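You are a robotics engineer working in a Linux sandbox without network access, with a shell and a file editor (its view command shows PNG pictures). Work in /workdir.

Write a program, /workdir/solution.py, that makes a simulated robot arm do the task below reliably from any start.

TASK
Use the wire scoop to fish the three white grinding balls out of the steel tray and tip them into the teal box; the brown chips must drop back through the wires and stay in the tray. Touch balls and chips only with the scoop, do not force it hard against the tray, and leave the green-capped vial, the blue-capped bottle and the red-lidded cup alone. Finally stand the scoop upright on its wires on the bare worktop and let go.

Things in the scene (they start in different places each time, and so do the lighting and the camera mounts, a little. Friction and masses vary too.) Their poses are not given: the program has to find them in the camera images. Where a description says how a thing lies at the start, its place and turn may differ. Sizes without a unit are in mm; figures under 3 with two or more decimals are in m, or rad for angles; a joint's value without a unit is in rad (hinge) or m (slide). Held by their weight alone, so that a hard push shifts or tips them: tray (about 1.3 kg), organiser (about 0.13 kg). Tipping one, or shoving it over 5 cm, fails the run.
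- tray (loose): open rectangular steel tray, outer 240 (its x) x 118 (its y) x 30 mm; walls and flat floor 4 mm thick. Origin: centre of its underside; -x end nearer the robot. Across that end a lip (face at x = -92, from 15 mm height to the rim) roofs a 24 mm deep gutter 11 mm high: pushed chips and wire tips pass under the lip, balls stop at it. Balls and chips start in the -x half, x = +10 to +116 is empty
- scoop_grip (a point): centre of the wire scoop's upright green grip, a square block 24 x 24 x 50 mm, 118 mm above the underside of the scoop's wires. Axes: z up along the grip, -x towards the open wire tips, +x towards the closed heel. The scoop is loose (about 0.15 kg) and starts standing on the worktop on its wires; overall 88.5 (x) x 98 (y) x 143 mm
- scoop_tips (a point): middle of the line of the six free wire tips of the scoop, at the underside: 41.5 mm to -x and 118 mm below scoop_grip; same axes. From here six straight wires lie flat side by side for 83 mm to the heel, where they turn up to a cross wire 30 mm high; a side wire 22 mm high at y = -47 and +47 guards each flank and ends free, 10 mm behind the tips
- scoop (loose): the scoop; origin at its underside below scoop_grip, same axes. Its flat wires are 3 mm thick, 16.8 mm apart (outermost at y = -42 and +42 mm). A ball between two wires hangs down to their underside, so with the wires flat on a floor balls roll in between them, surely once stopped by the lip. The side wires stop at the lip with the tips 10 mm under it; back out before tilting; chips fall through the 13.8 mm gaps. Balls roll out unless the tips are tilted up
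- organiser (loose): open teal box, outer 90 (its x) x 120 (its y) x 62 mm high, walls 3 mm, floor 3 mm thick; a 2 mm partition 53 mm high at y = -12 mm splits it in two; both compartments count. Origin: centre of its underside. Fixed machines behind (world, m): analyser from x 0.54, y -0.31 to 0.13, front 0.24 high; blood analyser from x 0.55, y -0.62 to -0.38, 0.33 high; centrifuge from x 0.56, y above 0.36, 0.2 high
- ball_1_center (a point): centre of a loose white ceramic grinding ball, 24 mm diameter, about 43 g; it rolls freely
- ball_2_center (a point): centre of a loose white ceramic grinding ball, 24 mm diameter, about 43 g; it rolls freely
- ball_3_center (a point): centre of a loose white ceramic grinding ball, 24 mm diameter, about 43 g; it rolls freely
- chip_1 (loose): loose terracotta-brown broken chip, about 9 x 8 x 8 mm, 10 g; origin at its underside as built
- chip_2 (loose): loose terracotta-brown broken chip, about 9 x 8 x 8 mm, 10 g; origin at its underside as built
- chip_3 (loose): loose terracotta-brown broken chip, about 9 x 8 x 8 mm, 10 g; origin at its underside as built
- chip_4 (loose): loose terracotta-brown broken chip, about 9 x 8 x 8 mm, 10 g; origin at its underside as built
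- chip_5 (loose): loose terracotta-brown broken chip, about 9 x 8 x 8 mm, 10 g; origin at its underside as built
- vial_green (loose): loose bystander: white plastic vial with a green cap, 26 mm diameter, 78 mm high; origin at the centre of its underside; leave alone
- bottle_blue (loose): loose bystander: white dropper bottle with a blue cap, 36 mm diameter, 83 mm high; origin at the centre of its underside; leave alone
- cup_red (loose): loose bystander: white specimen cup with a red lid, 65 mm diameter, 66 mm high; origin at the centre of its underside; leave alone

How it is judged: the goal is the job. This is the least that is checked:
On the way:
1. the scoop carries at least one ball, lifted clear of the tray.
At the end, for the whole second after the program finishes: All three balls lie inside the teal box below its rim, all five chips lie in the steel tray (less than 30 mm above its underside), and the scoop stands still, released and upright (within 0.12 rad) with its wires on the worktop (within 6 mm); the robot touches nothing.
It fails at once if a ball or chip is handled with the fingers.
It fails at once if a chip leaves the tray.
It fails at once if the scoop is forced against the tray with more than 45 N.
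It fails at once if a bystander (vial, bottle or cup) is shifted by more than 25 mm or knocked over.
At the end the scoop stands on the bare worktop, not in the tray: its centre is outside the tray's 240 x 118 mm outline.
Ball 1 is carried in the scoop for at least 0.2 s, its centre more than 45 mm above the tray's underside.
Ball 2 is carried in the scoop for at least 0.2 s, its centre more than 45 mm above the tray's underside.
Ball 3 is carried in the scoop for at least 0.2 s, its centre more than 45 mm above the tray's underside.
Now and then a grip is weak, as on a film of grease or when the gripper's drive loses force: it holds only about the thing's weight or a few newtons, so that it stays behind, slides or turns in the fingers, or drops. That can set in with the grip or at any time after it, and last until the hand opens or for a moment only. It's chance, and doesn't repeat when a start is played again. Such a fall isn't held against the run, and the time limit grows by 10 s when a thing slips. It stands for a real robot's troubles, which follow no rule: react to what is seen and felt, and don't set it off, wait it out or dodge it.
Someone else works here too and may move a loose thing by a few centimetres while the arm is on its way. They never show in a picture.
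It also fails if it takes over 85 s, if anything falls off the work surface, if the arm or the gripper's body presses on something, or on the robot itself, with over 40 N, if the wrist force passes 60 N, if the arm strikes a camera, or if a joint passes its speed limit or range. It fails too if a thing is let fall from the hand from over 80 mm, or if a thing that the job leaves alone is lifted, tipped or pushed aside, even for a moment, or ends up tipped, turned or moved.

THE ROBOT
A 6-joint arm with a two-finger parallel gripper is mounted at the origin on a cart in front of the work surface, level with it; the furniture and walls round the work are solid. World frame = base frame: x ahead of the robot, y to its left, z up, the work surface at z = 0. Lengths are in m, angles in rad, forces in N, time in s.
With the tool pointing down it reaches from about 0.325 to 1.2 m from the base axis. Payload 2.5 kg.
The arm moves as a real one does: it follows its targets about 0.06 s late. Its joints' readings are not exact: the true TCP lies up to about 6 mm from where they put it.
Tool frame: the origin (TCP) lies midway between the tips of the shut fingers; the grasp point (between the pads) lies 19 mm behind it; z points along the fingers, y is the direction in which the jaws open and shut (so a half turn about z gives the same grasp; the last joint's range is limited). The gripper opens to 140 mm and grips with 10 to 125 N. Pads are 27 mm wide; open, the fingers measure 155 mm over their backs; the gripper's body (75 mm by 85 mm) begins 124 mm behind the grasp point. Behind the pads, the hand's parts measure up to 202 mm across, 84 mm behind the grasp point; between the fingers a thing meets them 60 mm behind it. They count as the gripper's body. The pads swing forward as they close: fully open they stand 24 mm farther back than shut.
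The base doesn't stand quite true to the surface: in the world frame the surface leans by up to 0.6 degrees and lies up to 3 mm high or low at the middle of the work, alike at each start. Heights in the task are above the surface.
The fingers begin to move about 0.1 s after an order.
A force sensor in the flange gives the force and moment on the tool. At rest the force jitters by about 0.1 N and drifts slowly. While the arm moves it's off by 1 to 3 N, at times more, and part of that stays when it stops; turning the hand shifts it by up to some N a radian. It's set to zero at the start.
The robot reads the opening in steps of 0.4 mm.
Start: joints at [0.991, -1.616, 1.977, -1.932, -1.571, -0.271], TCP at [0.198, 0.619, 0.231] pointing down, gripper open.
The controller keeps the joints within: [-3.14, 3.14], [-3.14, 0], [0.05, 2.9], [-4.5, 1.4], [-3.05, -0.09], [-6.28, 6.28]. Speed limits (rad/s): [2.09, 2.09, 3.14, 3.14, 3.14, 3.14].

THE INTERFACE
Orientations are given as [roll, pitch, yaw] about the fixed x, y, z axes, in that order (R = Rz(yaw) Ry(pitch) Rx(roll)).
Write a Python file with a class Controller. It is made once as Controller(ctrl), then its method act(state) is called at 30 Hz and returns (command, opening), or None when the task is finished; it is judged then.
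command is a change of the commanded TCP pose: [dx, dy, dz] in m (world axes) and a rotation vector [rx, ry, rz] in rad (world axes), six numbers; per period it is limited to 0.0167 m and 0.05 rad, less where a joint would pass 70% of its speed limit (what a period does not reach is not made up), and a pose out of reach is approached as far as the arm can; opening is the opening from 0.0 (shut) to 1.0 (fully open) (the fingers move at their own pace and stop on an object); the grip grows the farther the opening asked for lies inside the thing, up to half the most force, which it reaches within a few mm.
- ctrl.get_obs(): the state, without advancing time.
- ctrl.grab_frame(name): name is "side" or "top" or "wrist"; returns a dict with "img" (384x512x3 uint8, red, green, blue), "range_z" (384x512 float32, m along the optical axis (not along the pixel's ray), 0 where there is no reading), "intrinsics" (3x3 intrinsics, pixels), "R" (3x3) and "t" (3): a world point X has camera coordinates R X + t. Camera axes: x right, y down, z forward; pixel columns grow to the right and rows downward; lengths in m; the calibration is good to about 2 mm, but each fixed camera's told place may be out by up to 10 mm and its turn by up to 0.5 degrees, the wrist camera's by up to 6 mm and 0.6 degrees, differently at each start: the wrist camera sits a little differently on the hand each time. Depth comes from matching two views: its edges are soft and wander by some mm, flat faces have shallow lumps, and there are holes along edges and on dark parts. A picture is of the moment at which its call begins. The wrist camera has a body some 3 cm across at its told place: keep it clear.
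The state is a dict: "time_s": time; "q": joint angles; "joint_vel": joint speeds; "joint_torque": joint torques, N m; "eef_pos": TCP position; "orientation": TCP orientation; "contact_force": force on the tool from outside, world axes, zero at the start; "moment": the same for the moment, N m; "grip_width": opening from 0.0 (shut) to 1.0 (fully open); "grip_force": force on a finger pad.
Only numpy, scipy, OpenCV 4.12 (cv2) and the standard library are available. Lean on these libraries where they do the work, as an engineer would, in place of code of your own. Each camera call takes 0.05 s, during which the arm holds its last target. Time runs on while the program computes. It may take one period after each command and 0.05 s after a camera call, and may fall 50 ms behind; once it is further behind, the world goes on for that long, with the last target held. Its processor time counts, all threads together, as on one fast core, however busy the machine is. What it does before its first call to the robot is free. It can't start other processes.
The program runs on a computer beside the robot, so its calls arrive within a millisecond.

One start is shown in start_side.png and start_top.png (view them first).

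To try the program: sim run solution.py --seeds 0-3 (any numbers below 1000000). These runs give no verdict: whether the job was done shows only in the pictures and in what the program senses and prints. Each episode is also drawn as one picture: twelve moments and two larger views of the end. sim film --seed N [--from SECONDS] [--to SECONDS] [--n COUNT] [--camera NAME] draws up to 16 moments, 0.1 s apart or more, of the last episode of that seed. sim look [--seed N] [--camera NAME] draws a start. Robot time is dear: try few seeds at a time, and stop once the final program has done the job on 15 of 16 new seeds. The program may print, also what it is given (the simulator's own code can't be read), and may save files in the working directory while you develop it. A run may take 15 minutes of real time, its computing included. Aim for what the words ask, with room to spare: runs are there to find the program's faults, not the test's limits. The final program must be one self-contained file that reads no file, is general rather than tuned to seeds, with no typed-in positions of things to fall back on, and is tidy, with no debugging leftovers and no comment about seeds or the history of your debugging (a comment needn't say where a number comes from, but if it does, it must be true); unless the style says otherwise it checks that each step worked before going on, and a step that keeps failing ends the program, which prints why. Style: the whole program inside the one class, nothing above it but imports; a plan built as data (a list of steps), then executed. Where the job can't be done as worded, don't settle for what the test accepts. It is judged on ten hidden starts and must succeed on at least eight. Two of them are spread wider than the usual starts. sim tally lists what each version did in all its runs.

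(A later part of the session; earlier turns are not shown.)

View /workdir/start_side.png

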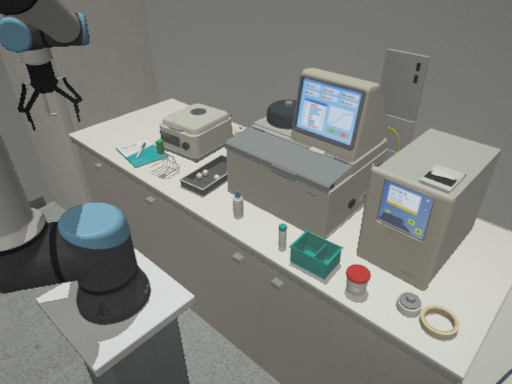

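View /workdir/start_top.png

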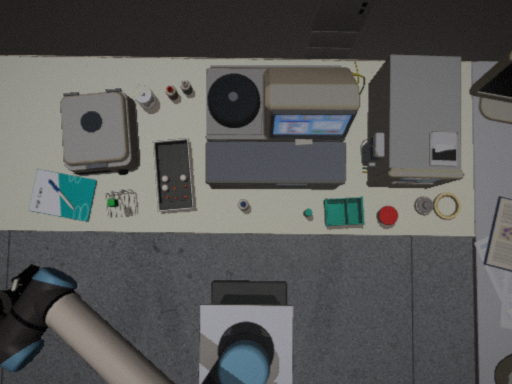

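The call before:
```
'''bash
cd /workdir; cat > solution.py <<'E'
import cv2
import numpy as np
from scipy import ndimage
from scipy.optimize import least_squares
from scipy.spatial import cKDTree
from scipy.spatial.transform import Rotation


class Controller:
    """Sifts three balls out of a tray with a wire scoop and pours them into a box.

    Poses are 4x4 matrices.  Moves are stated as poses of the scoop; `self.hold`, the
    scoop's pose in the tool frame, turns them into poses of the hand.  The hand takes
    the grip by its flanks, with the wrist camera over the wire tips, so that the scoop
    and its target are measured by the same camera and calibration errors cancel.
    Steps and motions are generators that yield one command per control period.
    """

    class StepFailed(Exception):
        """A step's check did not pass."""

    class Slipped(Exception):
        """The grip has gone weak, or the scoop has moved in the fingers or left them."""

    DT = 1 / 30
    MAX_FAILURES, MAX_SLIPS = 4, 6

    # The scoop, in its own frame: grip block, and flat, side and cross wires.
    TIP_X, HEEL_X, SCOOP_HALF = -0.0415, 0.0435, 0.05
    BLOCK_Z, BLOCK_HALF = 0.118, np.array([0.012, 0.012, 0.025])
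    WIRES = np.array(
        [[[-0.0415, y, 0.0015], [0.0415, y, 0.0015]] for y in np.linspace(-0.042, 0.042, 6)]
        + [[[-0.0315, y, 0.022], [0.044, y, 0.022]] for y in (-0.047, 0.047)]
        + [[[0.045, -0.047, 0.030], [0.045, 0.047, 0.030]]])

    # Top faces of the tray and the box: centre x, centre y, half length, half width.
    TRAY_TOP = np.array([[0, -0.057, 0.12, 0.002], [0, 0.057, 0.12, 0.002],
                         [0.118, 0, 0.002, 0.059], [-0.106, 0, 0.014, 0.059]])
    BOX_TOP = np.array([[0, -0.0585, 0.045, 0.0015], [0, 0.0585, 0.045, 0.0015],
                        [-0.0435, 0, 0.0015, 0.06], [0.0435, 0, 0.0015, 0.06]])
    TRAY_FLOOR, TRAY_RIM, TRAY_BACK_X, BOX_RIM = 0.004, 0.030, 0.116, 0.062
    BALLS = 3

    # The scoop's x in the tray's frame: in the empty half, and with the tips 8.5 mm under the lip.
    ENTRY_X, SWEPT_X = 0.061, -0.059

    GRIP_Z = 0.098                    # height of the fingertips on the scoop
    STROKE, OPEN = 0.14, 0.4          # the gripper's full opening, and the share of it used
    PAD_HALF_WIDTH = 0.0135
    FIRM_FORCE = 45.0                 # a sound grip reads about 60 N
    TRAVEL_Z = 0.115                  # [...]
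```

View /workdir/pics/a.png

```text
191517 0  [0.4775 0.1075] 0.007
191517 1 ((array([ 458.7, -265.7,    5.1,   -5.5,   -0.8,   -1. ]), array([   5.2,   -8.5, -109.9,   -5.5,   -0.8,   -1. ])), False, np.False_) [ 0.4725 -0.3825] 0.042
191517 2 ((array([ 456.1, -266.1,    5. ,   -5.6,   -0.8,   -1. ]), array([   2.7,   -9. , -109.9,   -5.6,   -0.8,   -1. ])), False, np.False_) [ 0.4675 -0.3825] 0.042
191517 3 ((array([ 455.7, -265.8,    4.7,   -5.3,   -0.7,   -1. ]), array([ -1.2,   1.3, -60.2,   0.3,   0.1,  -0. ])), False, np.False_) [ 0.4675 -0.3825] 0.041
191517 4 ((array([ 455.4, -264.8,    4.5,   -5.1,   -0.7,   -1. ]), array([-0.4,  0.9, -0.2,  0.2, -0. ,  0. ])), False, np.False_) [ 0.4675 -0.3975] 0.038
191517 5 ((array([ 455.5, -266.3,    4.6,   -5.2,   -0.7,   -1. ]), array([-0.3, -0.3, -0.3,  0.1, -0. ,  0. ])), False, np.False_) [ 0.4625 -0.2625] 0.037
191517 6 ((array([ 455.3, -266. ,   19.3,   -5. ,   -0.7,   -1. ]), array([ 0. , -0. ,  0. ,  0.2, -0. , -0. ])), False, np.False_) [ 0.4625 -0.2625] 0.036
191517 7 ((array([628.9, 244.1, 114.9,   0.1,  -0.6,  -0.7]), array([ 1.3, -0. ,  0.1,  0.1, -0.6, -0.7])), False, np.False_) [0.4775 0.1125] 0.029
191517 8 ((array([622. , 244.5,  44.5,  -0.6,  -0.6,  -0.7]), array([ 0. ,  1.5,  0. , -0.4, -0. , -0. ])), False, np.False_) [0.4775 0.1125] 0.032
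191517 9 ((array([561.1, 245.5,   6. ,   0.3,  -0.6,  -0.7]), array([ 0.1,  1.5,  0. ,  0. , -0. ,  0. ])), True, np.True_) [0.4775 0.1125] 0.033
191517 10 ((array([523.4, 245.3,   5.8,  -0.2,  -0.6,  -0.7]), array([ 0. ,  1.1, -0. , -0.4,  0. ,  0. ])), True, np.True_) [0.4775 0.1125] 0.031
191517 11 ((array([500.8, 245.4,   5.8,   0.8,  -0.6,  -0.7]), array([-0. ,  1.4, -0. ,  0.4, -0. , -0. ])), True, np.True_) [0.4775 0.1125] 0.053
191517 12 ((array([576.8, 245. ,  47.9,  -1.3,  11.8,  -1.3]), array([ 0.4,  0.2, -0. , -0.4, -0.2, -0.5])), True, np.False_) [0.4775 0.1125] 0.036
191517 13 ((array([ 431.9,  449.4,  122.6, -184. ,   12.2,   -0.6]), array([ 0.9,  0. ,  0. , -0.6, -0.4, -0.5])), True, np.False_) [0.4625 0.1075] 0.033
191517 14 ((array([ 420.6,  448.9,   95.6, -182.7,   12.8,   -1.3]), array([ 0.1,  0.1,  0. , -0.3, -0. , -0.7])), True, np.False_) [0.4625 0.1075] 0.032
191517 15 ((array([ 420.4,  450.4,  115.7, -182.6,    0.3,   -0.6]), array([-0.1, -1. , -0. ,  0.2,  0. , -0. ])), False, np.False_) [0.4625 0.1075] 0.039
191517 16 ((array([ 455.2, -265.7,  119.3,   -4.6,   -0.7,   -1. ]), array([-0.1, -0.9, -0. ,  0.5, -0. , -0. ])), False, np.False_) [ 0.4625 -0.2625] 0.032
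191517 17 ((array([ 454.7, -266.6,    4.9,   -5. ,   -0.7,   -1. ]), array([ -1.9,  -0.6, -76.1,   0.1,  -0. ,   0. ])), False, np.False_) [ 0.4625 -0.2625] 0.041
130589 0  [ 0.4775 -0.0525] 0.005
130589 1 ((array([ 470.2, -410.2,    3.2,  -11. ,   -0.5,   -0.3]), array([   2.7,   -7. , -111.8,  -11. ,   -0.5,   -0.3])), False, np.False_) [ 0.4725 -0.1825] 0.048
130589 2 ((array([ 466.8, -410.6,    3.2,  -11. ,   -0.6,   -0.3]), array([  -0.7,   -7.4, -111.8,  -11. ,   -0.6,   -0.3])), False, np.False_) [ 0.4675 -0.1775] 0.041
130589 3 ((array([ 483.4, -420. ,    3.3,  -11.8,   -0.6,   -0.3]), array([ 17.5,  -5.7, -60.1,  -0.9,  -0. ,  -0. ])), False, np.False_) [ 0.4675 -0.1775] 0.036
130589 4 ((array([ 483.6, -419.5,    3.2,  -11.3,   -0.6,   -0.3]), array([ -0.5,   0.8, -60. ,   0.4,  -0. ,   0. ])), False, np.False_) [ 0.4775 -0.1725] 0.042
130589 5 ((array([ 483.3, -419.2,    2.9,   -9.9,   -0.6,   -0.3]), array([-0.4,  0.2, -0.2,  1.4, -0. ,  0. ])), False, np.False_) [ 0.4775 -0.1675] 0.042
130589 6 ((array([ 483.4, -419.6,    3.1,  -11.3,   -0.6,   -0.3]), array([-0.4, -0. , -0.3,  0. , -0. ,  0. ])), False, np.False_) [ 0.4775 -0.4175] 0.039
130589 7 ((array([ 483.2, -419.5,   17.7,  -11.6,   -0.6,   -0.3]), array([ 0. , -0.2, -0. , -0.4, -0. , -0. ])), False, np.False_) [ 0.4775 -0.4175] 0.037
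130589 8 ((array([631.7, 248.4, 114.7,  -0.3,  -0.5,   0.1]), array([ 1.1,  0.3, -0.1, -0.3, -0.5,  0.1])), False, np.False_) [ 0.4775 -0.0525] 0.03
130589 9 ((array([624.1, 250.5,  41.8,   0.2,  -0.5,   0. ]), array([ 0. ,  0.9, -0.1, -0.6,  0. , -0. ])), False, np.False_) [0.4775 0.1175] 0.032
130589 10 ((array([563.3, 249.6,   3.4,   0.5,  -0.5,   0.1]), array([-0. ,  1.3,  0. , -0.3, -0. ,  0. ])), True, np.True_) [ 0.4775 -0.0525] 0.033
130589 11 ((array([525.4, 248.3,   3.1,   0.2,  -0.5,   0.1]), array([-0. ,  1.1, -0.1, -0.4, -0. ,  0. ])), True, np.True_) [ 0.4775 -0.0525] 0.036
130589 12 ((array([503.5, 248. ,   3.2,   0.3,  -0.5,   0.1]), array([ 0.1,  1.4,  0. , -0.6, -0. ,  0. ])), True, np.True_) [ 0.4775 -0.0575] 0.056
130589 13 ((array([582.2, 247.4,  45.1,  -0.1,  12.1,  -0.8]), array([-0.1, -0.4, -0.1, -0.9,  0. , -0.6])), True, np.False_) [ 0.4775 -0.0575] 0.034
130589 14 ((array([ 464.8,  450.3,  122.8, -184.1,   12.5,   -0.1]), array([ 0.2,  1. ,  0. , -0.7, -0.1,  0. ])), True, np.False_) [ 0.4675 -0.0575] 0.031
130589 15 ((array([ 456.9,  443.6,   93.4, -181. ,   12.9,    0.2]), array([ 0. ,  1.6,  0. , -0.5, -0. ,  0.2])), True, np.False_) [ 0.4675 -0.0575] 0.035
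130589 16 ((array([ 457.2,  444.9,  113.2, -180.6,    0.4,    0.2]), array([-0.2,  0.2, -0.1, -0.4,  0. ,  0.1])), False, np.False_) [ 0.4675 -0.0575] 0.041
130589 17 ((array([ 483.1, -418.8,  117.7,  -10.6,   -0.6,   -0.3]), array([-0.2,  0.3, -0.1, -0.9,  0. , -0. ])), False, np.False_) [ 0.4775 -0.4175] 0.04
130589 18 ((array([ 482. , -418.5,    3.3,   -9.7,   -0.6,   -0.3]), array([ -2.5,   0.9, -76.1,   0. ,  -0. ,   0. ])), False, np.False_) [ 0.4775 -0.4175] 0.043
309740 0  [ 0.4675 -0.0625] 0.005
309740 1 ((array([ 452.3, -257. ,    5.3,   -0.6,   -0.7,   -0.9]), array([  -9.2,   24.7, -109.7,   -0.6,   -0.7,   -0.9])), False, np.False_) [ 0.4675 -0.3725] 0.045
309740 2 ((array([ 453.5, -256.5,    5.4,   -0.5,   -0.7,   -0.9]), array([  -7.9,   25.1, -109.6,   -0.4,   -0.7,   -0.9])), False, np.False_) [ 0.4675 -0.3725] 0.04
309740 3 ((array([ 452.7, -256.1,    5.6,    0.5,   -0.7,   -0.9]), array([ -1.5,   1.3, -59.7,   1. ,  -0. ,   0. ])), False, np.False_) [ 0.4675 -0.0975] 0.048
309740 4 ((array([ 452.7, -255.8,    5.3,    0.1,   -0.7,   -0.8]), array([-0. ,  0.2, -0.3, -0.5, -0. ,  0. ])), False, np.False_) [ 0.4675 -0.3825] 0.039
309740 5 ((array([ 452.7, -256.5,    5.4,   -0.7,   -0.7,   -0.8]), array([-0.2, -0.1, -0.4, -1.3,  0.1,  0. ])), False, np.False_) [ 0.4675 -0.3825] 0.042
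309740 6 ((array([ 452.7, -256.3,   20.1,    0.4,   -0.7,   -0.9]), array([ 0.3, -0.2,  0. ,  1.1, -0.1, -0. ])), False, np.False_) [ 0.4675 -0.3825] 0.039
309740 7 ((array([643.9, 248.8, 114.9,   5.8,  -0.7,  -0.5]), array([ 1.4,  0. ,  0. ,  1.2, -0.7, -0.5])), False, np.False_) [ 0.4775 -0.0475] 0.031
309740 8 ((array([642.9, 261.6,  45.4,   7.2,  -0.7,  -0.5]), array([-0. ,  1.1,  0. ,  1.2, -0. ,  0. ])), False, np.False_) [ 0.4775 -0.0475] 0.033
309740 9 ((array([582.3, 255.6,   6.8,   7.6,  -0.7,  -0.5]), array([ 0. ,  1.2, -0. ,  1.6, -0. , -0. ])), True, np.True_) [ 0.4775 -0.0475] 0.037
309740 10 ((array([544.7, 252. ,   6.7,   8.3,  -0.6,  -0.5]), array([-0.1,  1.5,  0. ,  2.4,  0. ,  0. ])), True, np.True_) [ 0.4775 -0.0475] 0.036
309740 11 ((array([522.8, 248.9,   6.7,   7.3,  -0.7,  -0.5]), array([ 0. ,  1. , -0. ,  1.3, -0. , -0. ])), True, np.True_) [ 0.4775 -0.0575] 0.065
309740 12 ((array([601. , 256.8,  49. ,   7.4,  11.9,  -0.8]), array([ 0.2, -0.1,  0.1,  1.2, -0.1, -0.5])), True, np.False_) [ 0.4775 -0.0475] 0.04
309740 13 ((array([ 415.4,  403. ,  122.7, -174.8,   12.2,   -0.1]), array([ 0.7,  0.2,  0. ,  1.8, -0.4, -0.5])), True, np.False_) [ 0.4675 -0.0475] 0.033
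309740 14 ((array([ 412.8,  413.1,   97. , -172.3,   12.5,    0.1]), array([ 0.4,  1.2,  0.1,  2.2, -0.2, -0.1])), True, np.False_) [ 0.4675 -0.0475] 0.031
309740 15 ((array([ 412.9,  414.5,  116.7, -173.1,    0.2,   -0.3]), array([-0.1, -0.8, -0. ,  1.3,  0. ,  0. ])), False, np.False_) [ 0.4675 -0.0475] 0.04
309740 16 ((array([ 452.6, -256.6,  120.1,    1.6,   -0.7,   -0.9]), array([-0.1, -0.9, -0.1,  1.3, -0. , -0. ])), False, np.False_) [ 0.4675 -0.3925] 0.041
309740 17 ((array([ 451.3, -256.8,    5.6,    0.7,   -0.7,   -0.9]), array([ -2.6,   0.1, -76.4,  -0.9,   0. ,   0. ])), False, np.False_) [ 0.4675 -0.3925] 0.044
197400 0  [0.4625 0.1025] 0.006
197400 1 ((array([491.6, 395.6,  -0. , -15.1,  -0.6,  -0.1]), array([  11.6,  -14. , -115. ,  -15.1,   -0.6,   -0.1])), False, np.False_) [0.4775 0.0975] 0.045
197400 2 ((array([489.9, 400.6,   0.1, -15. ,  -0.6,  -0.1]), array([   9.9,   -9. , -114.9,  -15. ,   -0.6,   -0.1])), False, np.False_) [0.4775 0.4725] 0.05
197400 3 ((array([489.6, 400.3,  -0.1, -15. ,  -0.6,  -0.1]), array([ -0.9,  -0.2, -60.1,  -0.1,   0. ,  -0. ])), False, np.False_) [0.4775 0.4725] 0.045
197400 4 ((array([489.5, 400.3,  -0.3, -14.1,  -0.6,  -0.2]), array([-0.1, -0. , -0.1,  0.8, -0. ,  0. ])), False, np.False_) [0.4775 0.4725] 0.038
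197400 5 ((array([489.7, 400. ,  -0.2, -15.3,  -0.6,  -0.1]), array([-0.1, -0.4, -0.2, -0.4, -0. , -0. ])), False, np.False_) [0.4775 0.4025] 0.043
197400 6 ((array([464.2, 407.8,  10.5, -14.8,  10.6,   0.6]), array([-26.4,   0.9,  -3.8,   0.8,  11.2,   0.8])), False, np.False_) [0.4775 0.3975] 0.032
```

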